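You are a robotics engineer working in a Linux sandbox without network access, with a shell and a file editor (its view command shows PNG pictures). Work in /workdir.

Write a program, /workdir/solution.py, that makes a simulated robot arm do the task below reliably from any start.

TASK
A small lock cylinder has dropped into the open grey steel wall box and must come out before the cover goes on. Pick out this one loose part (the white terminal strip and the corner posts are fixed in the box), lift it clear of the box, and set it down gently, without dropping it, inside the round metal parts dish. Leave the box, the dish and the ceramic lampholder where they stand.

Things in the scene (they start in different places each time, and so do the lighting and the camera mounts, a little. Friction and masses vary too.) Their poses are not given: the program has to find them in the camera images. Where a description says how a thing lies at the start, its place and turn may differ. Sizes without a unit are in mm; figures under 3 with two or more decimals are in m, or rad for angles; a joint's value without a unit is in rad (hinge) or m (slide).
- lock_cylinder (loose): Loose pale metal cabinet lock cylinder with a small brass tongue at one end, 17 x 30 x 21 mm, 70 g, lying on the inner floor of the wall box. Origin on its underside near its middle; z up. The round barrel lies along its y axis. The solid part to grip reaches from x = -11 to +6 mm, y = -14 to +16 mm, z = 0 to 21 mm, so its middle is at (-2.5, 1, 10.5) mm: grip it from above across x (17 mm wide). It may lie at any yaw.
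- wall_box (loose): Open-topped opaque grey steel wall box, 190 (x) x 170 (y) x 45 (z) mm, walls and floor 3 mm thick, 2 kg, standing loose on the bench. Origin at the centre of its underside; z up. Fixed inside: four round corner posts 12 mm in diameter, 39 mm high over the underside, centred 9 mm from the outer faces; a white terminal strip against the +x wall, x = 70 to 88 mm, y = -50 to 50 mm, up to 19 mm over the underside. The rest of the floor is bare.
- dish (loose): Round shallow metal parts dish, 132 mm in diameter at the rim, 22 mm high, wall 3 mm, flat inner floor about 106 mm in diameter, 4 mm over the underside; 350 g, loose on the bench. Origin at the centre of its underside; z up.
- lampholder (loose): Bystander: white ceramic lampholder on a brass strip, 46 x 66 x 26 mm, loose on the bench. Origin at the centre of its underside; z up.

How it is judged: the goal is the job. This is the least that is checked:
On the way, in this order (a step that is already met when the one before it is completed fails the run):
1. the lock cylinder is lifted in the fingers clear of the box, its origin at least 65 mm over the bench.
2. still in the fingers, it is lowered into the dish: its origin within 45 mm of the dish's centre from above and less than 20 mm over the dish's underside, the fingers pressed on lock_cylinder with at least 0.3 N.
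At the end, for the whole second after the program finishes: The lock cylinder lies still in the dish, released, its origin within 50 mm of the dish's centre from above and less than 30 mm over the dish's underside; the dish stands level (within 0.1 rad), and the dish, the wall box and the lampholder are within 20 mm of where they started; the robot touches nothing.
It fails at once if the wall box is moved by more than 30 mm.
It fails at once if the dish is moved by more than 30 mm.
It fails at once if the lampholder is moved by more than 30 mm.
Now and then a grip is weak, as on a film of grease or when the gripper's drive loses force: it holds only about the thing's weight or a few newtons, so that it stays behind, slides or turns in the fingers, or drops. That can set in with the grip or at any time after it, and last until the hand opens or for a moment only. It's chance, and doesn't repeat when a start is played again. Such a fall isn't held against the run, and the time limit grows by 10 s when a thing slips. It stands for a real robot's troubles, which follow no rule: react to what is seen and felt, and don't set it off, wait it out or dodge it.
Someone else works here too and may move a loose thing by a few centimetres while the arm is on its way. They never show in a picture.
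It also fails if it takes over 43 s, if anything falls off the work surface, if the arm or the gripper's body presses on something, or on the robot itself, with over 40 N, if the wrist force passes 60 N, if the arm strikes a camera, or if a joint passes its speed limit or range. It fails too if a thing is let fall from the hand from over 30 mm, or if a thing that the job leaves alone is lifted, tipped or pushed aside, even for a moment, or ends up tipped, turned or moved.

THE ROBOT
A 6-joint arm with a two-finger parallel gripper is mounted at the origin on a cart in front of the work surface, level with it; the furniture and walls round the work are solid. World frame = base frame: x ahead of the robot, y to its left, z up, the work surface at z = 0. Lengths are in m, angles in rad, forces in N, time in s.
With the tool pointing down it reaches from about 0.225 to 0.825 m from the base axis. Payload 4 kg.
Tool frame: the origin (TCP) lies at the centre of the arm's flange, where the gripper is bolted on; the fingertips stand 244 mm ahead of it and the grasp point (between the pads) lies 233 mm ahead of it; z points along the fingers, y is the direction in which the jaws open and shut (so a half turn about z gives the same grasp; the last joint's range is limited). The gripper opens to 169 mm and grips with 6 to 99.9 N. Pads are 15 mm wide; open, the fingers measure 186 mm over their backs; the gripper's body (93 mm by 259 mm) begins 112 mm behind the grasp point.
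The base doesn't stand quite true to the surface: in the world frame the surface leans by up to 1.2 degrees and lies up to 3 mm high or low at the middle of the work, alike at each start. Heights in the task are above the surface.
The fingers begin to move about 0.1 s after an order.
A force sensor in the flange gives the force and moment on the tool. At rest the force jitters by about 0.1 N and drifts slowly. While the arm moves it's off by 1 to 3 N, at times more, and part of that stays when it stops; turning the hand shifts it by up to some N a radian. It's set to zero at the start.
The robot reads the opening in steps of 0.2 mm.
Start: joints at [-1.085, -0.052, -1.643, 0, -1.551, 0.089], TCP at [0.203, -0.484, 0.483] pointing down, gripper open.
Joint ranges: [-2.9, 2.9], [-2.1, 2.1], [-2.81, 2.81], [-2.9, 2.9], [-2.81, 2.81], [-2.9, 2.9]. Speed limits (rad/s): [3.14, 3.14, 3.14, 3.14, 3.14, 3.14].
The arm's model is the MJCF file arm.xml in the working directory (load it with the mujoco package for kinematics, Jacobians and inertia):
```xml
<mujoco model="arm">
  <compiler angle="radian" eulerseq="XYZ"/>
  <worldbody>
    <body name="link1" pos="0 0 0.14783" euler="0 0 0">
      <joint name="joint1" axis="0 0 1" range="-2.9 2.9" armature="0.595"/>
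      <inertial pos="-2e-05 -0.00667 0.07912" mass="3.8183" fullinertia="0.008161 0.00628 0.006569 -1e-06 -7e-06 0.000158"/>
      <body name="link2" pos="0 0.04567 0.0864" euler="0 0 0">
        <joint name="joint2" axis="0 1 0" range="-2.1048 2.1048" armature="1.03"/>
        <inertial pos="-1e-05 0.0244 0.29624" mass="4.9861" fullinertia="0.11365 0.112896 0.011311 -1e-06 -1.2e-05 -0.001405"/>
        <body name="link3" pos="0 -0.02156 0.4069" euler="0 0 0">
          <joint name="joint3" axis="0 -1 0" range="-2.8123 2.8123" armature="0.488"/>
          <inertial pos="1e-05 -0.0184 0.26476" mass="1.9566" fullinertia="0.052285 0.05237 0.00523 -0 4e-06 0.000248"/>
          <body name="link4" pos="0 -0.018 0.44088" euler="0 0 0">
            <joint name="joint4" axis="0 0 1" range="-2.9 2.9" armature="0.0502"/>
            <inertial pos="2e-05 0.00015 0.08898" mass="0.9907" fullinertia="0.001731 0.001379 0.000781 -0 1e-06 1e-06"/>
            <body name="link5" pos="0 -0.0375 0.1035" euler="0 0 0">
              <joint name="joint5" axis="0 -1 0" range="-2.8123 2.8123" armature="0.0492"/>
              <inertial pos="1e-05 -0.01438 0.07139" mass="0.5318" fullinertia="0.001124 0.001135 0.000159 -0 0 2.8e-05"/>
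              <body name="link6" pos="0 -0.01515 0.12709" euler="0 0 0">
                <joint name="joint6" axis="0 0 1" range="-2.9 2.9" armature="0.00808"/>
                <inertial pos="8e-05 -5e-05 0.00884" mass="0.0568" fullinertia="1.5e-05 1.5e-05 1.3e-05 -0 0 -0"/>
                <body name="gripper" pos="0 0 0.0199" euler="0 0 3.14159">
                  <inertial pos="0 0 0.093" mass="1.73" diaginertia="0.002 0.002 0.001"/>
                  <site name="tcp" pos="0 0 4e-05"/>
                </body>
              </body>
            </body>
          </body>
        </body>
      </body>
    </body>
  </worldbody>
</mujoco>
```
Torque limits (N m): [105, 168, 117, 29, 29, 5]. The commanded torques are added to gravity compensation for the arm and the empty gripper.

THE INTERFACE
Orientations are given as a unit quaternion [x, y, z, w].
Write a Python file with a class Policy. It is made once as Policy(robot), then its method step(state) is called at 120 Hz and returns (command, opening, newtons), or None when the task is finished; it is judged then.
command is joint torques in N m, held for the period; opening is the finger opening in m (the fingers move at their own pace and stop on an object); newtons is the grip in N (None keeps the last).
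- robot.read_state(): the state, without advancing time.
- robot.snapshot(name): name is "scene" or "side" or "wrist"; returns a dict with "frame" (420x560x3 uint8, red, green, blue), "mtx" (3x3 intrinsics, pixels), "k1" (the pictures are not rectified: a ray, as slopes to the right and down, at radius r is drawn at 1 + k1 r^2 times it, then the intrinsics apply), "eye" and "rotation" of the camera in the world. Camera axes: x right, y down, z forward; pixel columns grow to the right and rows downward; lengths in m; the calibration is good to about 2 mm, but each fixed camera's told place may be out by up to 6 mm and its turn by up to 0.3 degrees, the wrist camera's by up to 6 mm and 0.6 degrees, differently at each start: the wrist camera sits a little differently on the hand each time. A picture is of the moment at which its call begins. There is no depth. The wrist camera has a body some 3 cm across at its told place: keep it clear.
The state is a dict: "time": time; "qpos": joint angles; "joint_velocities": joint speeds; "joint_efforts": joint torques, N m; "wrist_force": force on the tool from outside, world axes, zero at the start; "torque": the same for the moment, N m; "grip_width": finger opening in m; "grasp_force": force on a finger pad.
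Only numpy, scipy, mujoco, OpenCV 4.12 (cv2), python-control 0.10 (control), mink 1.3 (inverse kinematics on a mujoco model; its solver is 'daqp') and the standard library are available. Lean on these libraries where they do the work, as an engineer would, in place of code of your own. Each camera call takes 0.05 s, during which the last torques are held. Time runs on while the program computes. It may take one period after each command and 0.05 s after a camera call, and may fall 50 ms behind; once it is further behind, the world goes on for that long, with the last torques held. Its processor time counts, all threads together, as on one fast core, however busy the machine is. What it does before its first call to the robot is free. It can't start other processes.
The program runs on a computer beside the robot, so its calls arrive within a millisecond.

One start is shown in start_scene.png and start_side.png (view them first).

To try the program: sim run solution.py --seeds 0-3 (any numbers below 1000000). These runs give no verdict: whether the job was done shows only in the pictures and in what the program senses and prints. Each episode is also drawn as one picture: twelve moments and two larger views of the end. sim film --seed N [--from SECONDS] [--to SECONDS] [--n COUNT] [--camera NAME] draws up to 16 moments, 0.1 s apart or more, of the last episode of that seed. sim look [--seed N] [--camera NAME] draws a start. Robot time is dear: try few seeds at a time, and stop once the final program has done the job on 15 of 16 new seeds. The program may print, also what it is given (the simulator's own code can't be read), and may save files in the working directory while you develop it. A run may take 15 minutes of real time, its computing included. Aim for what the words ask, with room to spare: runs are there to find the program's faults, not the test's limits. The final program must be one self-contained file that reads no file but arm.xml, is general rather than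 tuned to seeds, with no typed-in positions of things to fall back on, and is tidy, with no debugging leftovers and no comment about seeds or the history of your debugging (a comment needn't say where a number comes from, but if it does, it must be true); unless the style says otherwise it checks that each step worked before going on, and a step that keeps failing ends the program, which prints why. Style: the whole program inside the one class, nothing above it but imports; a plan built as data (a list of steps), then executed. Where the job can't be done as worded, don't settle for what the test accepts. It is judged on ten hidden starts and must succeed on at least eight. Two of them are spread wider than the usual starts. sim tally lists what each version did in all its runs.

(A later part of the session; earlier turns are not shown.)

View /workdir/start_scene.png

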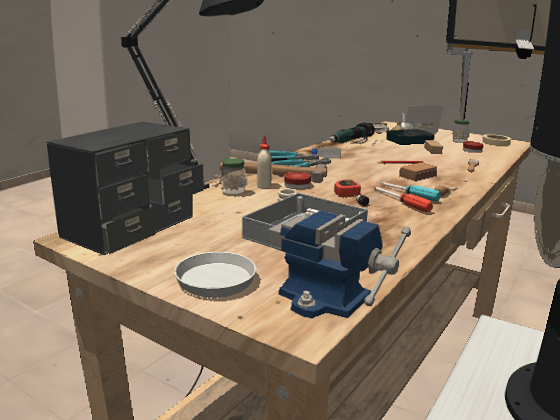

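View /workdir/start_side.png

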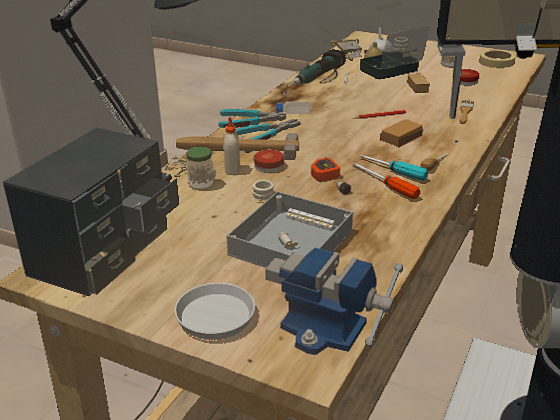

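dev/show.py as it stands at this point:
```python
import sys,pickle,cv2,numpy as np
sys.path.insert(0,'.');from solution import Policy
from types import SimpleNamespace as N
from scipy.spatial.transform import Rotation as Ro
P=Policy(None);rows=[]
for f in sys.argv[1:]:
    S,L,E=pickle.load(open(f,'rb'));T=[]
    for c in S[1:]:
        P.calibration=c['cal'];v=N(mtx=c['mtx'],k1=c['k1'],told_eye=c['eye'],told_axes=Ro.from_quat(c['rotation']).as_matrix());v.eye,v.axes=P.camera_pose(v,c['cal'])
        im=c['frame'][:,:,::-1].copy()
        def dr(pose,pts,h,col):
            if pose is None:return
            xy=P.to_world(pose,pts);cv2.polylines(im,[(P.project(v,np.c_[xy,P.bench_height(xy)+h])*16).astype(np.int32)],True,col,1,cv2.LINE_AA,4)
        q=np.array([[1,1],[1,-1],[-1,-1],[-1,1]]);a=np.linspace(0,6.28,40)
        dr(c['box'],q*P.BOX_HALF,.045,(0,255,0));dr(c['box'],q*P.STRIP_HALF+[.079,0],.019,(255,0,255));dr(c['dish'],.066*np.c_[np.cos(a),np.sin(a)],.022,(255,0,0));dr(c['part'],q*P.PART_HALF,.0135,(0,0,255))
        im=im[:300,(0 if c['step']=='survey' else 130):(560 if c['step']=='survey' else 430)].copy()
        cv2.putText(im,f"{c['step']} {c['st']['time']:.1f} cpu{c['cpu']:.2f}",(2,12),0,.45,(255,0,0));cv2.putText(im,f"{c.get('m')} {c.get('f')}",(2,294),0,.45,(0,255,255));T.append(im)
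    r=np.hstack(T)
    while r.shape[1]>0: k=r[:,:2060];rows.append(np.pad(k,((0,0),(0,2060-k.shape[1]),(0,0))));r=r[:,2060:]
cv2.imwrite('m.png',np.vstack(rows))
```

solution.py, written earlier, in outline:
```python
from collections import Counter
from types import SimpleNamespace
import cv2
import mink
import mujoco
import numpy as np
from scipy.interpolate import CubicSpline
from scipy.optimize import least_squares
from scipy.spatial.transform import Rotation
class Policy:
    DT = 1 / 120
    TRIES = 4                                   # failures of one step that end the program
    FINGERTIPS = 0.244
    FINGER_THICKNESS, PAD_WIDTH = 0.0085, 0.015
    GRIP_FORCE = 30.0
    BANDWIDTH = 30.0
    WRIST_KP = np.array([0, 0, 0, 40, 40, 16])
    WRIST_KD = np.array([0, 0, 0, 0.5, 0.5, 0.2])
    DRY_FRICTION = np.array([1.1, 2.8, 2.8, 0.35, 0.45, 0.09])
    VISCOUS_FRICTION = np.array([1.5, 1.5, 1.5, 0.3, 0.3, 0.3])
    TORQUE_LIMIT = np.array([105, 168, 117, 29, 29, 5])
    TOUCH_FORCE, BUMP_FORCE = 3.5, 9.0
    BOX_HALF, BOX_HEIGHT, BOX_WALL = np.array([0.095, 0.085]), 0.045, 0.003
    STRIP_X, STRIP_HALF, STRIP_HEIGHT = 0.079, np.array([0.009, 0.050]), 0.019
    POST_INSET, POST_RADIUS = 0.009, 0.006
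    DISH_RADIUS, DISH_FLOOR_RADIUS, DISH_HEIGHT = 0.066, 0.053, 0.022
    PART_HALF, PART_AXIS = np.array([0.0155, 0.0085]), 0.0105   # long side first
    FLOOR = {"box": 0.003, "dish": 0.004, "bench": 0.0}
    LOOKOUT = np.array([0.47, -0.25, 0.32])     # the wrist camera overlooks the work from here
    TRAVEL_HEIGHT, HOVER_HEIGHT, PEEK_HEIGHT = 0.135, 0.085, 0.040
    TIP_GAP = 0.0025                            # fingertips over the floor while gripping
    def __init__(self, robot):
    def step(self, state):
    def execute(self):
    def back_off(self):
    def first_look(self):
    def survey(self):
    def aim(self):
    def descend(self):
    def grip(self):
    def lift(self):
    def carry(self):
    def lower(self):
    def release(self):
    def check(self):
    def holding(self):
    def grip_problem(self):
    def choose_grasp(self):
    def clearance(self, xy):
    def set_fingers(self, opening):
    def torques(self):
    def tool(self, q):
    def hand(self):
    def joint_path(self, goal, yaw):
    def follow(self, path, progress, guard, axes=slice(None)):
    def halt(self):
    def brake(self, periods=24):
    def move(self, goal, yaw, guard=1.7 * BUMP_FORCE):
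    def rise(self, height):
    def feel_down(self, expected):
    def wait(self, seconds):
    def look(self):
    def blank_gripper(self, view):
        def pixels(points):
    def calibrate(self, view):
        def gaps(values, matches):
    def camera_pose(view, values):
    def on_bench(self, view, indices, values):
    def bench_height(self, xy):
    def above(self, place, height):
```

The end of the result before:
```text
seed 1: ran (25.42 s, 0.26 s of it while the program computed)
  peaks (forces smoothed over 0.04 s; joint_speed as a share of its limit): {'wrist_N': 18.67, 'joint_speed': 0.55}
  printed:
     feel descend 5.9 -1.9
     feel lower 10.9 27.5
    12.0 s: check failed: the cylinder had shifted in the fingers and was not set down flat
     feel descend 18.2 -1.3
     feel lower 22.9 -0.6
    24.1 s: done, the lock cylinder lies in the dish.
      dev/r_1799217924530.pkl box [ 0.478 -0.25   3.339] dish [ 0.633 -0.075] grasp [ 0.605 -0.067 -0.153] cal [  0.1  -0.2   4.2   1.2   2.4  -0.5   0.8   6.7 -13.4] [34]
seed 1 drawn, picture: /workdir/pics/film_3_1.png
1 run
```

```bash
cd /workdir; python dev/show.py dev/r_1799217924530.pkl; cat > dev/pl.py <<'E'
import sys,pickle,numpy as np
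sys.path.insert(0,'.');from solution import Policy
np.set_printoptions(precision=1,suppress=True,linewidth=200)
P=Policy(None);S,L,E=pickle.load(open(sys.argv[1],'rb'));print([(round(t,1),n) for t,n in E])
a,b,k=float(sys.argv[2]),float(sys.argv[3]),int(sys.argv[4])
def tip(q):
    T=P.tool(q).as_matrix();return (T[:3,3]+.244*T[:3,2])*1e3
for l in L[(L[:,0]>a)&(L[:,0]<b)][::k]: print('%.2f'%l[0],tip(l[7:13]),tip(l[1:7])-tip(l[7:13]),(l[1:7]-l[7:13])*1e3,l[13:16],'%.1f %.1f'%(l[16]*1e3,l[17]))
E
python dev/pl.py dev/r_1799217924530.pkl 4 11.3 8
```

View /workdir/m.png

```text
[(0.0, 'first look'), (0.1, 'survey'), (1.9, 'aim'), (3.5, 'descend'), (6.1, 'grip'), (6.8, 'lift'), (7.7, 'carry'), (9.5, 'lower'), (10.9, 'release'), (11.9, 'check'), (12.0, 'survey'), (14.1, 'aim'), (15.9, 'descend'), (18.4, 'grip'), (19.1, 'lift'), (20.0, 'carry'), (20.6, 'lower'), (22.9, 'release'), (24.0, 'check')]
4.01 [ 512.2 -262.8   69. ] [-0.4 -0.7 -0.1] [-1.1  0.1 -0.1 -0.4  0.3 -1.2] [-3.5 13.   1. ] 44.9 0.0
4.08 [ 511.6 -263.9   64.7] [0.3 0.4 0.2] [ 1.1 -0.1  0.2 -0.5 -0.1  0.8] [-3.1 14.3 -0. ] 44.9 0.0
4.14 [ 511.5 -264.2   60.9] [0.3 0.7 0. ] [ 1.5  0.   0.  -0.4 -0.1 -0.2] [-2.9 14.3  1.1] 44.9 0.0
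4.21 [ 512.  -263.3   56.8] [-0.1 -0.2  0. ] [-0.2  0.   0.  -0.4 -0.1 -0.3] [-2.9 12.8  0.1] 44.9 0.0
4.28 [ 512.2 -262.9   52.8] [-0.3 -0.7  0. ] [-1.   0.  -0.  -0.4  0.  -0.2] [-3.  13.6  1.2] 44.9 0.0
4.34 [ 512.1 -262.9   48.8] [-0.3 -0.7  0. ] [-1.  -0.  -0.  -0.4  0.2 -0.2] [-4.  13.6  0.6] 44.9 0.0
4.41 [ 512.  -263.2   44.7] [-0.1 -0.3  0.1] [-0.4  0.   0.2 -0.3 -0.2 -0.1] [-3.4 13.5  1.5] 44.9 0.0
4.47 [ 511.7 -263.8   40.6] [0.1 0.3 0.1] [ 0.7  0.1  0.2 -0.3 -0.3 -0.1] [-3.4 12.8  1.1] 44.9 0.0
4.54 [ 511.5 -264.3   36.6] [0.4 0.8 0. ] [ 1.6  0.1  0.2 -0.2 -0.3 -0.3] [-3.5 12.7  0.7] 44.9 0.0
4.61 [ 511.8 -263.8   32.6] [ 0.1  0.2 -0. ] [ 0.6  0.1  0.1 -0.3 -0.2 -0.3] [-3.4 13.3  2.1] 44.9 0.0
4.67 [ 511.9 -263.6   28.6] [-0.   0.1 -0. ] [ 0.3  0.1  0.  -0.3 -0.2 -0.2] [-3.1 13.4  1.1] 44.9 0.0
4.74 [ 511.7 -263.8   24.5] [0.1 0.3 0. ] [ 0.7  0.1  0.1 -0.2 -0.2 -0.1] [-2.4 13.6  1.1] 44.9 0.0
4.81 [ 511.8 -263.8   20.5] [0.1 0.3 0. ] [ 0.6  0.   0.1 -0.2 -0.2 -0.3] [-2.8 13.7  1.7] 44.9 0.0
4.88 [ 511.9 -263.6   16.5] [0.  0.1 0. ] [ 0.3  0.   0.1 -0.2 -0.1 -0.3] [-2.8 13.1  1.1] 44.9 0.0
4.94 [ 511.9 -263.5   14.3] [-0.  0.  0.] [ 0.2  0.1  0.2 -0.2 -0.4 -0.3] [-3.  12.9 -0.5] 44.9 0.0
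5.01 [ 512.  -263.6   14.3] [-0.1  0.1 -0.1] [ 0.1  0.3  0.1 -0.2 -0.3 -0.3] [-3.1 12.5  1. ] 44.9 0.0
5.08 [ 512.  -263.6   14.3] [-0.1  0.1 -0.3] [ 0.1  0.5 -0.1 -0.2  0.1 -0.3] [-3.5 12.8  1.8] 44.9 0.0
5.14 [ 511.9 -263.5   13.4] [-0.  -0.  -0.2] [ 0.1 -0.1 -0.6 -0.2  0.8 -0.3] [-2.6 13.3  1.8] 44.9 0.0
5.21 [ 511.9 -263.5   12.2] [-0.  -0.  -0.1] [ 0.1 -0.3 -0.5 -0.2  0.6 -0.3] [-2.9 13.4  1.6] 44.9 0.0
5.28 [ 511.9 -263.5   11.2] [-0.  -0.1 -0. ] [ 0.  -0.2 -0.3 -0.2  0.4 -0.3] [-2.9 13.4  1.5] 44.9 0.0
5.34 [ 511.9 -263.5   10.1] [-0. -0.  0.] [ 0.1 -0.1 -0.1 -0.2  0.2 -0.3] [-3.6 13.   1.4] 44.9 0.0
5.41 [ 511.9 -263.5    9.1] [-0. -0. -0.] [ 0.  -0.  -0.1 -0.2  0.1 -0.3] [-3.6 12.4  1.6] 44.9 0.0
5.47 [ 511.9 -263.5    8.1] [ 0.  -0.1  0. ] [ 0.  -0.1 -0.1 -0.2  0.1 -0.3] [-3.8 12.6  1.2] 44.9 0.0
5.54 [ 511.9 -263.5    7.1] [ 0. -0. -0.] [ 0.  -0.  -0.1 -0.2  0.1 -0.3] [-2.8 13.   1.3] 44.9 0.0
5.61 [ 511.9 -263.5    6.1] [-0. -0. -0.] [ 0.  -0.1 -0.1 -0.2  0.1 -0.3] [-4.1 13.1  1.1] 44.9 0.0
5.67 [ 511.9 -263.5    5.1] [-0.  -0.1  0. ] [ 0.  -0.1 -0.1 -0.2  0.1 -0.3] [-3.7 13.4  1.3] 44.9 0.0
5.74 [ 511.9 -263.5    4.1] [-0. -0. -0.] [ 0.1 -0.  -0.1 -0.2  0.1 -0.3] [-3.9 13.   1.7] 44.9 0.0
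5.81 [ 511.9 -263.5    3.1] [-0. -0. -0.] [ 0.  -0.  -0.  -0.2  0.1 -0.3] [-3.8 12.2  1.2] 44.9 0.0
5.88 [ 511.9 -263.5    2.3] [-0. -0. -0.] [-0.  -0.  -0.1  0.   0.1  0.2] [-4.  12.8  5.8] 44.9 2.5
5.94 [ 511.9 -263.5    2.4] [-0.  -0.   0.3] [ 0.1 -0.2  0.4 -0.2 -0.8  0.5] [-4.1 12.9  1. ] 44.9 0.1
6.01 [ 511.9 -263.5    3.4] [-0.1 -0.   0.6] [ 0.1 -0.4  0.7 -0.2 -1.6  0.3] [-4.  12.8  0.6] 44.9 0.0
6.08 [ 511.9 -263.5    4.3] [-0.1 -0.   0.5] [ 0.  -0.2  0.6 -0.2 -1.3  0.2] [-3.  12.8  1.8] 44.9 0.0
6.14 [ 511.9 -263.5    4.3] [-0.  -0.1  0.5] [ 0.  -0.3  0.7 -0.2 -1.3  0.2] [-3.6 13.   0.7] 44.9 0.0
6.21 [ 511.9 -263.5    4.2] [-0.  -0.1  0.6] [ 0.  -0.4  0.7 -0.2 -1.3  0.2] [-3.7 13.   0.4] 44.9 0.0
6.33 [ 511.9 -263.5    4.3] [-0.1 -0.   0.5] [ 0.  -0.3  0.7 -0.2 -1.4  0.2] [-3.6 13.3  0.4] 44.9 0.0
6.39 [ 512.  -263.5    4.3] [-0.1 -0.   0.5] [ 0.  -0.3  0.7 -0.2 -1.4  0.2] [-4.  13.1  0.7] 43.3 0.0
6.46 [ 511.9 -263.5    4.3] [-0.1 -0.   0.5] [ 0.  -0.3  0.7 -0.2 -1.4  0.2] [-4.1 13.2  0.5] 31.3 0.0
6.53 [ 511.8 -263.4    4.3] [ 0.  -0.1  0.5] [ 0.  -0.3  0.7 -0.2 -1.1  0.1] [-4.4 12.6  1.6] 16.8 29.3
6.59 [ 511.7 -263.4    4.3] [ 0.2 -0.1  0.5] [ 0.  -0.3  0.7 -0.2 -0.8  0.1] [-3.2 13.6  2. ] 16.8 29.6
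6.66 [ 511.7 -263.4    4.3] [ 0.1 -0.1  0.5] [ 0.  -0.3  0.7 -0.2 -0.8  0.1] [-3.4 13.6  1.7] 16.8 29.6
6.72 [ 511.7 -263.4    4.3] [ 0.1 -0.1  0.5] [ 0.  -0.3  0.7 -0.2 -0.8  0.1] [-3.3 13.4  1.5] 16.8 29.6
6.79 [ 511.8 -263.4    4.3] [ 0.1 -0.1  0.5] [ 0.  -0.3  0.7 -0.2 -0.9  0. ] [-3.1 13.4 -0.5] 16.8 29.6
6.86 [ 512.1 -263.5    5.8] [-0.2  0.   0.1] [ 0.  -0.1  0.1 -0.2 -0.6  0.1] [-2.4 13.8 -1.6] 16.8 29.6
6.92 [ 512.  -263.5   10.2] [-0.2  0.  -0.5] [ 0.1  0.1 -0.8 -0.2  0.9  0.1] [-2.5 13.3 -1.9] 16.8 29.6
6.99 [ 512.  -263.5   17.6] [-0.2  0.  -0.4] [ 0.1  0.1 -0.7 -0.3  0.8  0.1] [-2.5 12.8 -2.1] 16.8 29.6
7.06 [ 512.  -263.5   28.8] [-0.1 -0.  -0.3] [ 0.1  0.1 -0.5 -0.3  0.5  0.1] [-3.1 12.4 -2. ] 16.8 29.6
7.12 [ 512.  -263.5   43.2] [-0.1 -0.  -0.2] [ 0.1  0.1 -0.4 -0.2  0.4  0.1] [-3.7 13.3 -0.2] 16.8 29.6
7.19 [ 512.  -263.5   59.8] [-0.1 -0.  -0.3] [ 0.   0.2 -0.3 -0.3  0.3  0.2] [-3.1 13.2 -0.6] 16.8 29.6
7.26 [ 512.  -263.5   77.3] [-0.1 -0.  -0.2] [ 0.   0.2 -0.3 -0.3  0.3  0.3] [-2.9 13.  -0.1] 16.8 29.6
7.33 [ 511.9 -263.5   94.3] [ 0.  -0.  -0.2] [ 0.   0.1 -0.2 -0.1  0.4  0.4] [-3.6 12.8  1. ] 16.8 29.6
7.39 [ 511.8 -263.7  109.4] [ 0.1  0.1 -0.2] [ 0.   0.1 -0.2  0.4  0.4  0.6] [-3.8 12.6  1.1] 16.8 29.6
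7.46 [ 511.8 -263.7  121.5] [ 0.1  0.2 -0.1] [ 0.  -0.  -0.2  0.6  0.4  0.7] [-3.5 12.   2.5] 16.8 29.6
7.53 [ 511.8 -263.7  130.1] [ 0.   0.2 -0.2] [ 0.   0.  -0.4  0.3  0.4  0.9] [-4.  12.8  1.8] 16.8 29.6
7.59 [ 511.9 -263.6  134.6] [ 0.   0.1 -0.1] [ 0.   0.1 -0.2  0.3  0.1  1. ] [-2.9 13.2  0.7] 16.8 29.6
7.66 [ 511.8 -263.6  136. ] [0.1 0.1 0.1] [ 0.  -0.1  0.   0.3  0.   1.1] [-3.  12.5  0.4] 16.8 29.6
7.72 [ 511.8 -263.6  136. ] [0.1 0.1 0.2] [ 0.  -0.2  0.2  0.3 -0.1  1.1] [-2.2 12.6 -0.5] 16.8 29.6
7.79 [ 511.8 -263.5  136. ] [0.2 0.2 0.2] [ 0.3 -0.2  0.3  0.3 -0.1  0.5] [-2.9 12.1 -0.5] 16.8 29.6
7.86 [ 512.3 -262.5  136. ] [0.3 0.1 0.2] [ 0.1  0.1  0.5  0.3 -0.1 -1.4] [-3.3 12.  -0.8] 16.8 29.6
7.92 [ 513.6 -260.3  136.1] [ 0.3 -0.   0.1] [-0.   0.7  0.9  0.3 -0.2 -0.9] [-3.9 11.3 -0.4] 16.8 29.6
7.99 [ 515.8 -256.9  136.5] [ 0.3  0.  -0.3] [ 0.   1.4  0.9  0.3 -0.1 -0.3] [-3.5 12.1  1.2] 16.8 29.6
8.06 [ 519.2 -251.8  136.5] [ 0.2  0.1 -0.3] [-0.   1.1  0.5  0.3 -0.1  0.1] [-4.1 13.4 -0.1] 16.8 29.6
8.12 [ 523.6 -245.2  136.3] [ 0.   0.1 -0.3] [ 0.   0.7  0.3  0.3 -0.2  0.4] [-2.1 11.8 -0.2] 16.8 29.6
8.19 [ 529.  -236.8  136.2] [-0.1  0.1 -0.2] [-0.   0.5  0.2  0.3 -0.4  0.6] [-2.5 13.  -0.9] 16.8 29.6
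8.26 [ 535.4 -226.9  136. ] [-0.2  0.1 -0.1] [-0.1  0.3  0.2  0.3 -0.6  0.6] [-2.7 10.4 -0.2] 16.8 29.6
8.32 [ 542.6 -215.8  135.8] [-0.2  0.2 -0.1] [-0.1  0.3  0.2  0.3 -0.9  0.7] [-2.1 12.3  0.1] 16.8 29.6
8.39 [ 550.6 -203.5  135.8] [-0.4  0.2 -0.1] [-0.   0.3  0.2  0.3 -1.4  0.6] [-1.4 11.2 -0.1] 16.8 29.6
8.46 [ 558.9 -190.3  135.6] [-0.3  0.1 -0. ] [-0.1  0.2  0.1  0.3 -1.   0.5] [-1.  11.1  0.3] 16.8 29.6
8.53 [ 567.3 -176.7  135.5] [-0.1  0.1 -0. ] [-0.1  0.1  0.1  0.3 -0.4  0.4] [-0.2 11.4 -0.7] 16.8 29.6
8.59 [ 576.  -162.9  135.3] [ 0.   0.1 -0. ] [-0.1  0.1  0.1  0.3 -0.1  0.2] [ 0.2 11.6  0. ] 16.8 29.6
8.66 [ 584.6 -149.3  135.2] [ 0.   0.1 -0. ] [-0.1  0.   0.   0.3  0.1 -0.5] [ 0.3 10.9 -0.7] 16.8 29.6
8.72 [ 592.9 -136.1  135.1] [ 0.  0. -0.] [-0.1  0.1  0.   0.3  0.1 -3. ] [ 1.7 10.  -0.9] 16.8 29.6
8.79 [ 600.8 -123.5  135. ] [-0.  -0.2 -0. ] [-0.6  0.   0.   0.3  0.1  1.1] [ 1.7  9.3 -0. ] 16.8 29.6
8.86 [ 608.1 -111.7  134.9] [-0.1 -0.9 -0. ] [-1.5  0.   0.  -0.   0.1 -0.9] [ 2.3 12.2  0.6] 16.8 29.6
8.93 [ 614.1 -103.   134.8] [ 0.1  0.3 -0. ] [ 0.4  0.  -0.   0.1  0.3 -1.2] [ 2.1  8.8 -0.7] 16.8 29.6
8.99 [619.3 -95.  134.7] [ 0.3  0.6 -0. ] [ 0.9  0.1  0.   0.2  0.5 -0.8] [ 2.4  8.  -0.4] 16.8 29.6
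9.06 [623.5 -87.5 134.7] [ 0.3 -0.1 -0. ] [-0.3  0.  -0.   0.2  0.9 -0.9] [ 3.5  7.7 -0.3] 16.8 29.6
9.12 [626.6 -82.4 134.7] [ 0.5 -0.1 -0.1] [ 0.  -0.1 -0.4 -0.3  1.7 -0.8] [2.  7.6 0.5] 16.8 29.6
9.19 [628.9 -79.1 134.7] [ 0.4 -0.  -0.2] [ 0.3 -0.3 -0.8 -0.4  1.8 -0.9] [3.6 8.  0.6] 16.8 29.6
9.26 [630.2 -77.  134.6] [ 0.4 -0.  -0.1] [ 0.2 -0.2 -0.4 -0.5  1.4 -0.7] [ 2.7  8.5 -0.3] 16.8 29.6
9.32 [630.6 -76.  134.5] [ 0.5 -0.1  0. ] [ 0.2  0.1  0.1 -0.5  1.2 -0.5] [2.4 8.6 0.1] 16.8 29.6
9.39 [630.7 -75.9 134.5] [ 0.6  0.  -0. ] [ 0.3  0.4  0.4 -0.4  1.2 -0.1] [2.3 8.  0.1] 16.8 29.6
9.46 [630.6 -76.3 134.5] [ 0.7  0.4 -0. ] [ 1.   0.4  0.3 -0.5  1.2 -0. ] [ 2.8  7.8 -0.3] 16.8 29.6
9.53 [630.5 -77.1 134.5] [0.8 1.2 0. ] [ 2.1  0.3  0.4 -0.2  1.2 -0.1] [2.3 5.4 0.3] 16.8 29.6
9.64 [630.7 -76.3 134.4] [ 0.6  0.5 -0.4] [ 1.   0.6 -0.1 -0.4  1.6 -0. ] [2.5 7.7 1.8] 16.8 29.6
9.71 [631.6 -76.  131.4] [-0.2  0.1 -0.4] [ 0.4  0.4 -0.3 -0.4 -0.   0. ] [3.7 8.5 1.8] 16.8 29.6
9.78 [631.6 -75.8 124.6] [-0.1  0.  -0.2] [ 0.2  0.1 -0.3 -0.4  0.1  0.1] [1.4 7.3 2.2] 16.8 29.6
9.84 [631.8 -75.7 114.1] [ 0.  -0.1 -0. ] [ 0.1 -0.  -0.1 -0.4  0.2  0.2] [2.8 7.8 1.8] 16.8 29.6
9.91 [632.1 -75.5 100.9] [-0.  -0.1 -0. ] [ 0.  -0.  -0.1 -0.4  0.1  0.5] [2.2 7.7 1.3] 16.8 29.6
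9.97 [632.4 -75.3  86.1] [ 0.  -0.2  0. ] [ 0.  -0.  -0.1 -0.4  0.2  0.8] [2.  8.5 0.5] 16.8 29.6
10.04 [632.8 -75.1  71.5] [-0.  -0.2 -0.1] [ 0.   0.1 -0.1 -0.7  0.2  1.2] [3.6 6.4 1.6] 16.8 29.6
10.11 [633.2 -75.1  58.4] [-0.1 -0.2  0.1] [ 0.   0.5  0.8 -0.5 -1.2  1.6] [2.3 5.8 1.1] 16.8 29.6
10.18 [633.6 -75.1  48.3] [-0.3 -0.   0.3] [ 0.   0.2  0.8 -0.2 -1.8  2.2] [3.5 5.5 0.8] 16.8 29.7
10.24 [633.7 -75.1  41.9] [-0.2  0.   0.5] [-0.   0.   1.  -0.  -2.1  2.3] [2.3 4.2 1.3] 16.8 29.7
10.31 [633.6 -75.1  39.2] [-0.1  0.   0.6] [-0.1 -0.2  1.   0.2 -1.9  1.8] [ 2.9  3.7 -0.1] 16.8 29.7
10.38 [633.7 -75.4  39.2] [-0.2  0.3  0.3] [-0.  -0.5  0.2  0.9 -0.9  1.4] [2.8 4.3 3.9] 16.8 29.7
10.44 [632.9 -75.1  39.5] [0.6 0.  0. ] [-0.1 -0.4 -0.5  0.2  2.2  1.1] [3.3 6.2 8. ] 16.8 29.8
10.51 [632.8 -74.9  39.2] [ 0.7 -0.2  0.3] [-0.4 -0.4  0.1  0.2  1.6  0.5] [3.7 7.4 8.7] 16.8 29.8
10.57 [633.  -74.7  39.2] [ 0.6 -0.4  0.3] [-0.6 -0.4  0.1  0.1  1.2  0.4] [3.1 7.2 9. ] 16.8 29.8
10.64 [633.2 -74.7  39.5] [ 0.3 -0.4  0. ] [-0.5 -0.5 -0.5 -0.1  1.4  0.3] [2.9 6.6 9.1] 16.8 29.8
10.71 [633.5 -74.7  39.9] [ 0.  -0.4 -0.4] [-0.4 -0.7 -1.6 -0.3  2.2  0.3] [3.1 6.7 9.8] 16.8 29.8
10.78 [633.8 -74.7  40.4] [-0.3 -0.4 -0.8] [-0.2 -1.1 -3.1 -0.7  3.4  0.2] [ 2.7  7.1 10.4] 16.8 29.8
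10.84 [634.1 -74.7  40.7] [-0.6 -0.4 -1.2] [-0.2 -1.4 -4.2 -0.9  4.1  0.1] [3.1 7.8 9.9] 16.8 29.8
10.96 [619.9 -71.3  30.7] [ 1.2 -0.3  0.9] [-0.3 -0.2  1.5 -0.3  0.8 -1.6] [-5.1 10.1 -9.4] 16.8 29.6
11.03 [622.2 -71.3  31.5] [-1.1 -0.3  0.1] [-0.5  0.2  0.3 -0.2 -3.  -1.1] [8.9 8.  0.3] 16.8 29.6
11.09 [621.2 -71.5  31.5] [ 0.  -0.   0.1] [ 0.1  0.2  0.5 -0.2 -0.5 -1.1] [2.2 8.1 1.1] 22.4 0.0
11.16 [622.1 -71.8  31.5] [-0.9  0.2  0.1] [ 0.4  0.2  0.4 -0.2 -2.9 -1.2] [3.6 7.6 1.4] 36.0 0.0
11.22 [621.8 -71.5  31.4] [-0.7 -0.1  0.2] [-0.1  0.2  0.6 -0.2 -2.5 -1.2] [2.3 7.1 0.1] 42.8 0.0
11.29 [621.8 -71.7  31.4] [-0.6  0.1  0.3] [ 0.3  0.   0.5 -0.3 -2.4 -1.2] [ 3.   6.9 -0.3] 44.5 0.0
```

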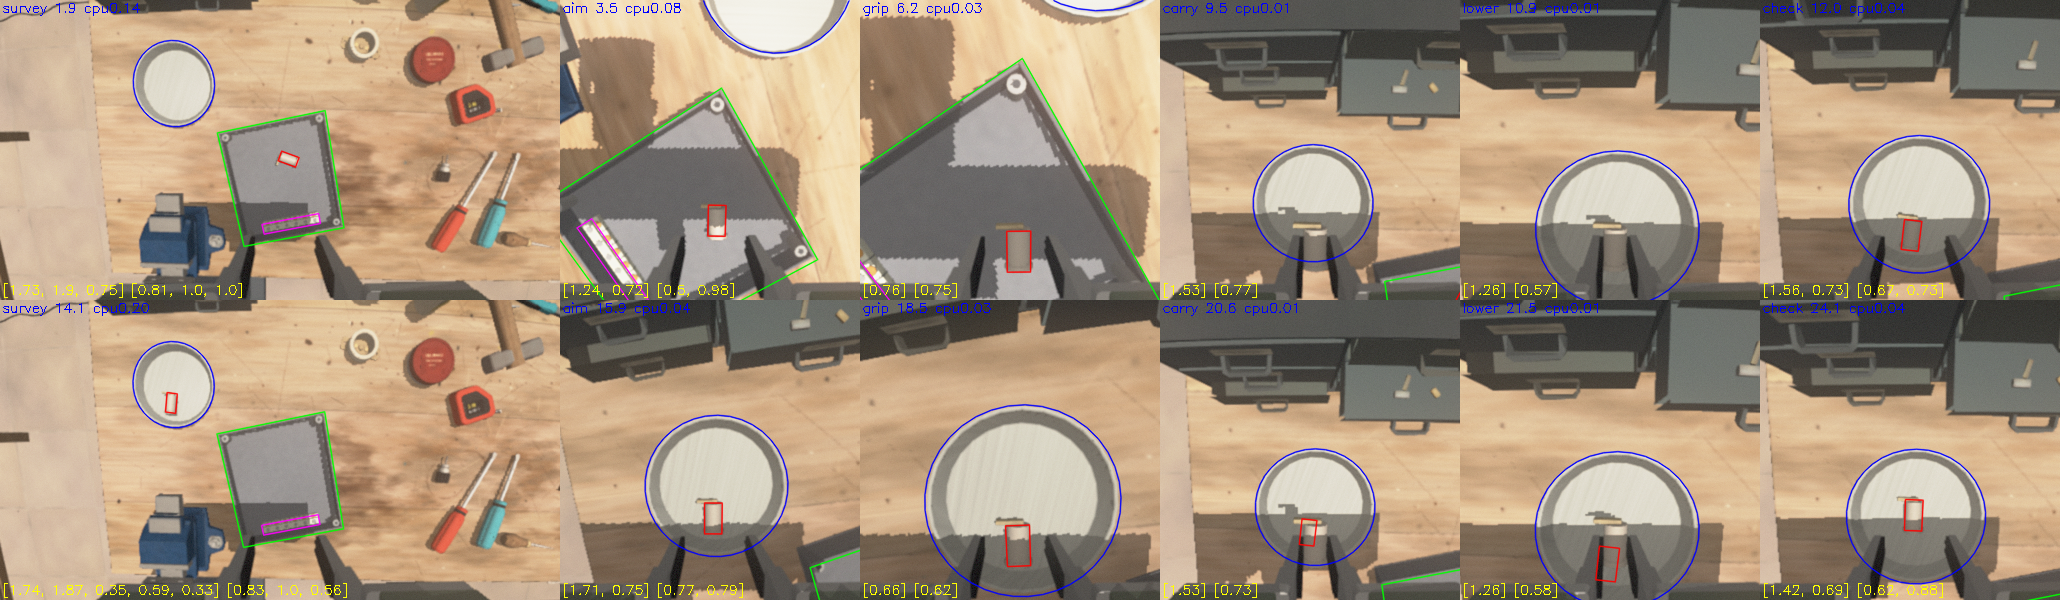

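```bash
cd /workdir; python dev/pl.py dev/r_1799217924530.pkl 10.3 11.1 1; python dev/pl.py dev/r_1799217924530.pkl 21 22 4; sim film --seed 1 --from 10.2 --to 11.3 --n 6 --camera side
```

```text
[(0.0, 'first look'), (0.1, 'survey'), (1.9, 'aim'), (3.5, 'descend'), (6.1, 'grip'), (6.8, 'lift'), (7.7, 'carry'), (9.5, 'lower'), (10.9, 'release'), (11.9, 'check'), (12.0, 'survey'), (14.1, 'aim'), (15.9, 'descend'), (18.4, 'grip'), (19.1, 'lift'), (20.0, 'carry'), (20.6, 'lower'), (22.9, 'release'), (24.0, 'check')]
10.31 [633.6 -75.1  39.2] [-0.1  0.   0.6] [-0.1 -0.2  1.   0.2 -1.9  1.8] [ 2.9  3.7 -0.1] 16.8 29.7
10.32 [633.7 -75.2  39. ] [-0.2  0.1  0.8] [-0.  -0.1  1.4  0.2 -2.6  1.7] [ 2.9 13.8 -0.4] 16.8 29.6
10.32 [633.6 -75.2  39. ] [-0.1  0.1  0.7] [-0.1 -0.3  1.   0.5 -1.9  1.6] [2.4 3.1 0.6] 16.8 29.7
10.33 [633.8 -75.3  38.8] [-0.3  0.2  0.8] [-0.  -0.2  1.3  0.5 -2.7  1.6] [ 2.8 13.8 -0.7] 16.8 29.6
10.34 [633.7 -75.4  38.9] [-0.2  0.3  0.6] [-0.  -0.4  0.9  0.7 -2.   1.5] [ 2.9  3.2 -0. ] 16.8 29.7
10.35 [633.8 -75.4  38.8] [-0.3  0.3  0.8] [ 0.  -0.3  1.2  0.7 -2.7  1.5] [ 2.7 11.   1.9] 16.8 29.6
10.36 [633.8 -75.4  39. ] [-0.3  0.3  0.6] [-0.  -0.4  0.6  0.8 -1.9  1.4] [2.9 3.5 0.4] 16.8 29.7
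10.37 [633.9 -75.4  39. ] [-0.3  0.3  0.6] [ 0.  -0.4  0.7  0.7 -2.1  1.5] [ 3.2 11.   5.9] 16.8 29.6
10.38 [633.7 -75.4  39.2] [-0.2  0.3  0.3] [-0.  -0.5  0.2  0.9 -0.9  1.4] [2.8 4.3 3.9] 16.8 29.7
10.38 [633.6 -75.4  39.1] [-0.1  0.3  0.4] [ 0.  -0.4  0.3  0.7 -1.   1.4] [2.7 9.4 6.8] 16.8 29.6
10.39 [633.5 -75.4  39.4] [0.  0.3 0.1] [-0.  -0.4 -0.2  0.8  0.1  1.3] [2.8 4.6 4.2] 16.8 29.7
10.40 [633.5 -75.3  39.3] [0.  0.2 0.2] [-0.  -0.4  0.   0.6 -0.1  1.4] [3.  9.5 8.6] 16.8 29.6
10.41 [633.3 -75.3  39.5] [0.2 0.2 0. ] [-0.  -0.4 -0.4  0.6  0.9  1.3] [3.  5.2 6.4] 16.8 29.8
10.42 [633.3 -75.2  39.3] [0.2 0.1 0.2] [-0.  -0.4 -0.2  0.4  0.6  1.3] [2.9 9.4 8.5] 16.8 29.6
10.43 [633.1 -75.2  39.5] [ 0.4  0.1 -0. ] [-0.1 -0.4 -0.5  0.3  1.7  1.2] [2.9 6.2 7.6] 16.8 29.8
10.43 [633.1 -75.1  39.3] [0.5 0.  0.2] [-0.  -0.5 -0.2  0.2  1.2  1.2] [2.9 9.5 9.5] 16.8 29.6
10.44 [632.9 -75.1  39.5] [0.6 0.  0. ] [-0.1 -0.4 -0.5  0.2  2.2  1.1] [3.3 6.2 8. ] 16.8 29.8
10.45 [632.9 -75.   39.3] [ 0.6 -0.1  0.2] [-0.2 -0.5 -0.2  0.1  1.6  1. ] [ 3.1  9.  10.3] 16.8 29.6
10.46 [632.7 -75.   39.4] [ 0.8 -0.1  0.1] [-0.2 -0.5 -0.4  0.2  2.3  0.9] [3.4 6.9 8.3] 16.8 29.8
10.47 [632.8 -75.   39.2] [ 0.7 -0.1  0.3] [-0.2 -0.6 -0.1  0.1  1.8  0.8] [ 3.3  8.9 10. ] 16.8 29.6
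10.47 [632.7 -75.   39.4] [ 0.8 -0.1  0.2] [-0.2 -0.5 -0.3  0.2  2.2  0.7] [3.4 7.3 8.8] 16.8 29.8
10.48 [632.7 -75.   39.1] [ 0.8 -0.1  0.4] [-0.3 -0.6 -0.   0.2  1.8  0.7] [ 3.5  8.8 12.1] 16.8 29.5
10.49 [632.8 -74.9  39.3] [ 0.7 -0.2  0.2] [-0.3 -0.5 -0.2  0.2  1.9  0.6] [ 3.   7.6 10. ] 16.8 29.9
10.50 [632.7 -74.9  39.1] [ 0.8 -0.2  0.4] [-0.4 -0.6  0.   0.2  1.8  0.5] [ 3.3  9.  13.1] 16.8 29.5
10.51 [632.8 -74.9  39.2] [ 0.7 -0.2  0.3] [-0.4 -0.4  0.1  0.2  1.6  0.5] [3.7 7.4 8.7] 16.8 29.8
10.52 [632.7 -74.9  39. ] [ 0.8 -0.2  0.5] [-0.4 -0.7  0.2  0.3  1.7  0.5] [ 2.6  7.5 12.3] 16.8 29.6
10.53 [632.8 -74.9  39.2] [ 0.7 -0.2  0.3] [-0.4 -0.5  0.   0.2  1.6  0.5] [2.1 7.6 7.4] 16.8 29.8
10.53 [632.7 -74.8  39. ] [ 0.9 -0.3  0.5] [-0.5 -0.7  0.2  0.2  1.7  0.5] [ 1.9  8.6 11.9] 16.8 29.5
10.54 [632.9 -74.8  39.2] [ 0.7 -0.3  0.3] [-0.5 -0.5  0.1  0.2  1.4  0.5] [2.5 7.4 8.6] 16.8 29.8
10.55 [632.7 -74.8  39. ] [ 0.8 -0.3  0.5] [-0.6 -0.7  0.2  0.2  1.5  0.4] [ 2.1  7.3 12.2] 16.8 29.6
10.56 [632.9 -74.7  39.1] [ 0.7 -0.4  0.4] [-0.6 -0.5  0.1  0.1  1.3  0.5] [2.3 7.3 6.5] 16.8 29.8
10.57 [632.8 -74.7  39. ] [ 0.7 -0.4  0.5] [-0.6 -0.7  0.1  0.1  1.4  0.5] [ 2.   8.6 11.8] 16.8 29.5
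10.57 [633.  -74.7  39.2] [ 0.6 -0.4  0.3] [-0.6 -0.4  0.1  0.1  1.2  0.4] [3.1 7.2 9. ] 16.8 29.8
10.58 [632.9 -74.8  39. ] [ 0.7 -0.3  0.5] [-0.6 -0.6  0.2  0.2  1.2  0.4] [ 2.5  7.5 12.4] 16.8 29.6
10.59 [633.  -74.7  39.3] [ 0.5 -0.4  0.2] [-0.6 -0.4 -0.   0.   1.2  0.5] [2.9 7.3 6.8] 16.8 29.8
10.60 [632.9 -74.7  39.1] [ 0.6 -0.4  0.4] [-0.6 -0.7 -0.   0.   1.3  0.4] [ 3.1  8.5 11.7] 16.8 29.5
10.61 [633.1 -74.7  39.3] [ 0.4 -0.4  0.2] [-0.6 -0.4 -0.1  0.1  1.2  0.4] [4.  6.8 8.5] 16.8 29.8
10.62 [633.  -74.7  39.2] [ 0.5 -0.4  0.3] [-0.6 -0.6 -0.1  0.2  1.3  0.3] [ 2.9  7.  12.4] 16.8 29.6
10.62 [633.1 -74.7  39.4] [ 0.4 -0.4  0.1] [-0.6 -0.4 -0.3 -0.1  1.3  0.4] [3.3 7.  6.5] 16.8 29.8
10.63 [633.  -74.7  39.3] [ 0.5 -0.4  0.3] [-0.6 -0.7 -0.4 -0.1  1.5  0.4] [ 2.2  8.2 12.1] 16.8 29.5
10.64 [633.2 -74.7  39.5] [ 0.3 -0.4  0. ] [-0.5 -0.5 -0.5 -0.1  1.4  0.3] [2.9 6.6 9.1] 16.8 29.8
10.65 [633.1 -74.8  39.4] [ 0.4 -0.3  0.2] [-0.5 -0.7 -0.6  0.1  1.6  0.2] [ 2.2  7.1 12.7] 16.8 29.6
10.66 [633.3 -74.7  39.6] [ 0.2 -0.4 -0.1] [-0.5 -0.5 -0.8 -0.2  1.6  0.4] [2.5 7.2 7.4] 16.8 29.8
10.67 [633.2 -74.7  39.4] [ 0.3 -0.4  0.1] [-0.5 -0.8 -0.9 -0.2  1.9  0.3] [ 2.   8.4 12.5] 16.8 29.5
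10.68 [633.4 -74.7  39.7] [ 0.2 -0.4 -0.2] [-0.5 -0.5 -1.  -0.2  1.7  0.3] [2.7 6.6 9.4] 16.8 29.8
10.68 [633.3 -74.7  39.6] [ 0.2 -0.4 -0.1] [-0.5 -0.8 -1.1 -0.1  2.   0.2] [ 1.8  6.5 12.8] 16.8 29.6
10.69 [633.4 -74.7  39.8] [ 0.1 -0.4 -0.3] [-0.4 -0.7 -1.3 -0.3  2.   0.3] [2.1 7.2 6.8] 16.8 29.8
10.70 [633.3 -74.7  39.7] [ 0.2 -0.4 -0.1] [-0.4 -0.9 -1.5 -0.4  2.3  0.3] [ 2.   8.5 12.3] 16.8 29.5
10.71 [633.5 -74.7  39.9] [ 0.  -0.4 -0.4] [-0.4 -0.7 -1.6 -0.3  2.2  0.3] [3.1 6.7 9.8] 16.8 29.8
10.72 [633.4 -74.7  39.7] [ 0.1 -0.4 -0.2] [-0.4 -1.  -1.7 -0.2  2.4  0.2] [ 2.1  6.5 13. ] 16.8 29.6
10.72 [633.6 -74.7  40. ] [-0.  -0.4 -0.5] [-0.4 -0.9 -2.  -0.5  2.5  0.3] [2.7 7.  6.8] 16.8 29.8
10.73 [633.5 -74.7  39.9] [ 0.  -0.4 -0.4] [-0.3 -1.1 -2.2 -0.5  2.8  0.3] [ 2.5  8.2 12.4] 16.8 29.5
10.74 [633.7 -74.7  40.1] [-0.1 -0.4 -0.6] [-0.3 -0.9 -2.4 -0.5  2.7  0.2] [3.6 6.7 9.9] 16.8 29.8
10.75 [633.6 -74.7  40. ] [-0.  -0.4 -0.5] [-0.4 -1.2 -2.4 -0.4  3.   0.1] [ 2.4  6.7 12.8] 16.8 29.6
10.76 [633.7 -74.7  40.2] [-0.2 -0.4 -0.7] [-0.3 -1.1 -2.8 -0.6  3.2  0.3] [2.2 7.3 6.5] 16.8 29.8
10.77 [633.6 -74.7  40.1] [-0.1 -0.4 -0.6] [-0.2 -1.4 -3.  -0.8  3.5  0.2] [ 2.1  8.3 12.1] 16.8 29.5
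10.78 [633.8 -74.7  40.4] [-0.3 -0.4 -0.8] [-0.2 -1.1 -3.1 -0.7  3.4  0.2] [ 2.7  7.1 10.4] 16.8 29.8
10.78 [633.7 -74.7  40.2] [-0.2 -0.4 -0.7] [-0.3 -1.4 -3.3 -0.6  3.6  0.1] [ 2.7  7.4 13.2] 16.8 29.6
10.79 [633.9 -74.7  40.5] [-0.4 -0.4 -1. ] [-0.2 -1.3 -3.6 -0.9  3.8  0.2] [2.5 7.7 7.9] 16.8 29.8
10.80 [633.8 -74.6  40.4] [-0.3 -0.5 -0.9] [-0.2 -1.6 -3.7 -0.9  4.   0.2] [ 2.3  8.4 12.7] 16.8 29.5
10.81 [634.  -74.7  40.6] [-0.5 -0.4 -1.1] [-0.2 -1.4 -3.9 -0.9  4.   0.2] [2.9 7.2 9.6] 16.8 29.8
10.82 [633.9 -74.7  40.5] [-0.4 -0.4 -1. ] [-0.2 -1.7 -4.  -0.7  4.2  0.1] [ 2.6  7.7 12.9] 16.8 29.6
10.82 [634.  -74.7  40.7] [-0.5 -0.5 -1.2] [-0.2 -1.4 -4.2 -1.   4.2  0.2] [2.7 8.7 8.7] 16.8 29.8
10.83 [633.9 -74.7  40.5] [-0.4 -0.4 -1. ] [-0.2 -1.7 -4.2 -1.   4.3  0.2] [ 2.8  9.  12.7] 16.8 29.6
10.84 [634.1 -74.7  40.7] [-0.6 -0.4 -1.2] [-0.2 -1.4 -4.2 -0.9  4.1  0.1] [3.1 7.8 9.9] 16.8 29.8
10.85 [634.  -74.7  40.5] [-0.5 -0.4 -1. ] [-0.2 -1.7 -4.1 -0.8  4.1  0.1] [ 2.6  8.  13. ] 16.8 29.6
10.86 [634.1 -74.7  40.7] [-0.6 -0.4 -1.2] [-0.1 -1.4 -4.1 -0.9  3.9  0.2] [3.  8.8 9.1] 16.8 29.8
10.87 [634.  -74.7  40.5] [-0.5 -0.4 -1. ] [-0.1 -1.6 -3.9 -1.   3.8  0.1] [ 2.7  8.7 12.7] 16.8 29.6
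10.88 [634.1 -74.7  40.6] [-0.6 -0.4 -1.1] [-0.1 -1.3 -3.8 -0.9  3.6  0.1] [3.1 7.4 8.8] 16.8 29.8
10.88 [633.1 -74.8  40.2] [ 0.5 -0.3 -0.6] [-0.3 -1.4 -3.  -0.1  5.  -0.3] [41.5  5.7 33.1] 16.8 29.7
10.94 [621.2 -71.6  31.6] [0. 0. 0.] [0. 0. 0. 0. 0. 0.] [-9.6 11.6 -4.1] 16.8 29.6
10.95 [620.4 -71.4  31.1] [ 0.8 -0.1  0.5] [-0.2 -0.2  0.8 -0.   0.7 -0.9] [-0.   6.4 -9.9] 16.8 29.6
10.96 [619.9 -71.3  30.7] [ 1.2 -0.3  0.9] [-0.3 -0.2  1.5 -0.3  0.8 -1.6] [-5.1 10.1 -9.4] 16.8 29.6
10.97 [619.8 -71.2  30.7] [ 1.4 -0.4  0.9] [-0.4 -0.3  1.4 -0.4  1.2 -1.9] [-0.   7.8 -5.2] 16.8 29.6
10.97 [620.  -71.1  30.8] [ 1.2 -0.5  0.8] [-0.4 -0.1  1.4 -0.4  1.  -1.6] [ 1.1  9.9 -0.8] 16.8 29.6
10.98 [620.3 -71.1  31.1] [ 0.9 -0.4  0.5] [-0.4  0.1  1.1 -0.3  0.8 -1.4] [ 2.2  7.4 -1. ] 16.8 29.6
10.99 [620.6 -71.2  31.3] [ 0.5 -0.4  0.3] [-0.5  0.2  0.9 -0.2  0.2 -1.3] [3.3 8.3 1.6] 16.8 29.6
11.00 [621.  -71.2  31.4] [ 0.1 -0.4  0.2] [-0.5  0.3  0.6 -0.2 -0.3 -1.2] [2.8 7.  2.4] 16.8 29.6
11.01 [621.5 -71.2  31.5] [-0.3 -0.4  0.1] [-0.5  0.3  0.5 -0.2 -1.4 -1.1] [2.6 7.4 2.5] 16.8 29.6
11.02 [622.  -71.2  31.5] [-0.8 -0.4  0.1] [-0.5  0.3  0.5 -0.2 -2.5 -1.1] [3.7 8.3 1.2] 16.8 29.6
11.03 [622.2 -71.3  31.5] [-1.1 -0.3  0.1] [-0.5  0.2  0.3 -0.2 -3.  -1.1] [8.9 8.  0.3] 16.8 29.6
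11.03 [622.2 -71.3  31.4] [-1.  -0.3  0.2] [-0.4  0.2  0.4 -0.2 -3.2 -1. ] [7.5 8.  0.2] 16.8 29.6
11.04 [622.  -71.3  31.4] [-0.8 -0.3  0.2] [-0.4  0.2  0.6 -0.2 -2.9 -1. ] [ 4.4  8.  -1.4] 16.8 29.6
11.05 [621.8 -71.3  31.3] [-0.6 -0.3  0.2] [-0.3  0.2  0.7 -0.3 -2.3 -1. ] [ 2.3  8.5 -1.3] 17.2 6.8
11.06 [621.5 -71.3  31.3] [-0.3 -0.3  0.2] [-0.3  0.1  0.6 -0.2 -1.6 -1.1] [ 2.2  8.2 -0.1] 17.8 0.0
11.07 [621.3 -71.4  31.4] [-0.1 -0.2  0.2] [-0.2  0.1  0.6 -0.2 -1.1 -1.1] [2.4 8.3 0.2] 18.6 0.0
11.07 [621.2 -71.4  31.4] [-0.  -0.2  0.2] [-0.2  0.2  0.6 -0.2 -0.9 -1.1] [2.4 8.2 0.2] 19.7 0.0
11.08 [621.2 -71.5  31.4] [ 0.  -0.1  0.2] [-0.1  0.2  0.5 -0.2 -0.7 -1.1] [2.1 8.2 0.9] 20.9 0.0
11.09 [621.2 -71.5  31.5] [ 0.  -0.   0.1] [ 0.1  0.2  0.5 -0.2 -0.5 -1.1] [2.2 8.1 1.1] 22.4 0.0
[(0.0, 'first look'), (0.1, 'survey'), (1.9, 'aim'), (3.5, 'descend'), (6.1, 'grip'), (6.8, 'lift'), (7.7, 'carry'), (9.5, 'lower'), (10.9, 'release'), (11.9, 'check'), (12.0, 'survey'), (14.1, 'aim'), (15.9, 'descend'), (18.4, 'grip'), (19.1, 'lift'), (20.0, 'carry'), (20.6, 'lower'), (22.9, 'release'), (24.0, 'check')]
21.01 [633.5 -74.6  88. ] [ 0.1 -0.  -0.1] [ 0.1 -0.  -0.2 -0.2  0.5 -0.9] [3.  8.5 0.9] 17.0 29.4
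21.04 [633.5 -74.6  80.5] [ 0.1 -0.2 -0. ] [-0.1 -0.1 -0.2 -0.2  0.5 -1. ] [2.3 7.7 0.8] 17.0 29.4
21.07 [633.4 -74.6  73.2] [ 0.1 -0.2 -0. ] [-0.1 -0.  -0.1 -0.2  0.4 -1.1] [2.4 7.4 0.6] 17.0 29.4
21.11 [633.4 -74.6  66.4] [ 0.1 -0.2 -0.1] [-0.2 -0.  -0.2 -0.2  0.5 -1.1] [2.3 8.3 0.1] 17.0 29.4
21.14 [633.4 -74.6  60. ] [ 0.1 -0.3 -0.1] [-0.3  0.  -0.1 -0.3  0.4 -1.3] [ 2.9  7.4 -1.3] 17.0 29.4
21.18 [633.4 -74.7  54.3] [-0.  -0.2  0. ] [-0.4  0.3  0.3  0.  -0.4 -1.4] [ 3.5  6.4 -1. ] 17.0 29.4
21.21 [633.5 -74.8  49.5] [-0.1 -0.1  0.1] [-0.4  0.4  0.6  0.4 -0.9 -1.3] [ 2.2  6.  -0.9] 17.0 29.4
21.24 [633.5 -74.9  45.6] [-0.2 -0.1  0.2] [-0.5  0.3  0.8  0.6 -1.4 -1.5] [ 2.4  6.9 -1. ] 17.0 29.4
21.27 [633.7 -75.   42.7] [-0.3 -0.   0.2] [-0.5  0.1  0.7  0.8 -1.8 -1.4] [ 2.6  7.8 -0.8] 17.0 29.4
21.31 [633.7 -75.   40.8] [-0.4 -0.   0.3] [-0.5  0.1  0.8  0.8 -2.  -1.5] [ 2.9  7.6 -0.4] 17.0 29.4
21.34 [633.6 -75.   39.6] [-0.3 -0.   0.4] [-0.6  0.   0.9  0.9 -2.  -1.5] [ 2.4  8.  -1.2] 17.0 29.4
21.38 [633.6 -75.   39.3] [-0.3 -0.   0.3] [-0.6  0.1  0.7  0.9 -1.6 -1.4] [ 2.2  7.  -0.6] 17.0 29.4
21.41 [633.6 -75.   39.5] [-0.3 -0.  -0. ] [-0.6  0.3  0.5  0.9 -1.3 -1.4] [2.7 7.5 1.6] 17.0 29.4
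21.44 [633.6 -75.   39.4] [-0.3 -0.   0.1] [-0.6  0.2  0.6  0.9 -1.5 -1.4] [2.4 7.5 0. ] 17.0 29.4
21.48 [633.5 -75.   39.5] [-0.2 -0.   0.1] [-0.6  0.3  0.5  0.9 -1.  -1. ] [2.1 7.8 1.1] 17.0 29.4
21.51 [633.5 -75.   39.4] [-0.2 -0.   0.1] [-0.6  0.3  0.6  0.9 -1.2 -0.7] [2.2 7.8 0.5] 17.0 29.4
21.59 [633.7 -75.   39.4] [-0.4 -0.   0. ] [-0.6  0.3  0.5  0.9 -1.5 -0.7] [3.4 7.8 0.6] 17.0 29.4
21.62 [633.6 -75.   39.4] [-0.3 -0.  -0.2] [-0.6  0.5  0.2  0.9 -0.8 -0.7] [2.6 7.2 1.7] 17.0 29.4
21.66 [633.5 -75.   38.6] [-0.2 -0.  -0.6] [-0.6  0.6 -0.3  0.9  0.5 -0.7] [2.9 7.7 2.9] 17.0 29.4
21.69 [633.1 -75.   36.6] [ 0.2 -0.  -0.4] [-0.6  0.3 -0.3  0.9  1.2 -0.7] [2.3 7.8 1.1] 17.0 29.4
21.73 [632.9 -75.   34.4] [ 0.4 -0.1 -0.2] [-0.6  0.1 -0.2  0.9  1.5 -0.7] [2.6 7.4 0.4] 17.0 29.4
21.76 [633.  -75.   32.4] [ 0.3 -0.  -0.2] [-0.6  0.1 -0.2  0.9  1.3 -0.7] [3.5 7.6 0.6] 17.0 29.4
21.79 [633.1 -75.   30.4] [ 0.2 -0.  -0.2] [-0.5  0.1 -0.2  0.9  0.9 -0.7] [3.4 8.2 0.6] 17.0 29.4
21.82 [633.2 -75.1  28.3] [ 0.1  0.  -0.2] [-0.5  0.1 -0.2  0.9  0.8 -0.7] [2.5 7.8 1.4] 17.0 29.4
21.86 [633.2 -75.1  26.3] [ 0.1  0.1 -0.2] [-0.4  0.2  0.   0.9  0.5 -0.7] [2.1 7.4 0.7] 17.0 29.4
21.89 [633.2 -75.1  24.2] [ 0.1  0.1 -0.1] [-0.4  0.3  0.3  0.9  0.  -0.7] [1.6 6.6 0.3] 17.0 29.4
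21.93 [633.2 -75.2  22. ] [ 0.1  0.1 -0. ] [-0.3  0.3  0.5  0.9 -0.2 -0.7] [ 1.7  6.7 -0.6] 17.0 29.4
21.96 [633.2 -75.2  20. ] [0.1 0.2 0. ] [-0.2  0.3  0.5  0.9 -0.4 -0.7] [ 2.   7.2 -1.1] 17.0 29.4
21.99 [633.2 -75.2  18. ] [0.1 0.2 0. ] [-0.2  0.3  0.5  0.9 -0.3 -0.7] [ 2.8  7.3 -0.4] 17.0 29.4
picture: /workdir/pics/part_0_1.png
```

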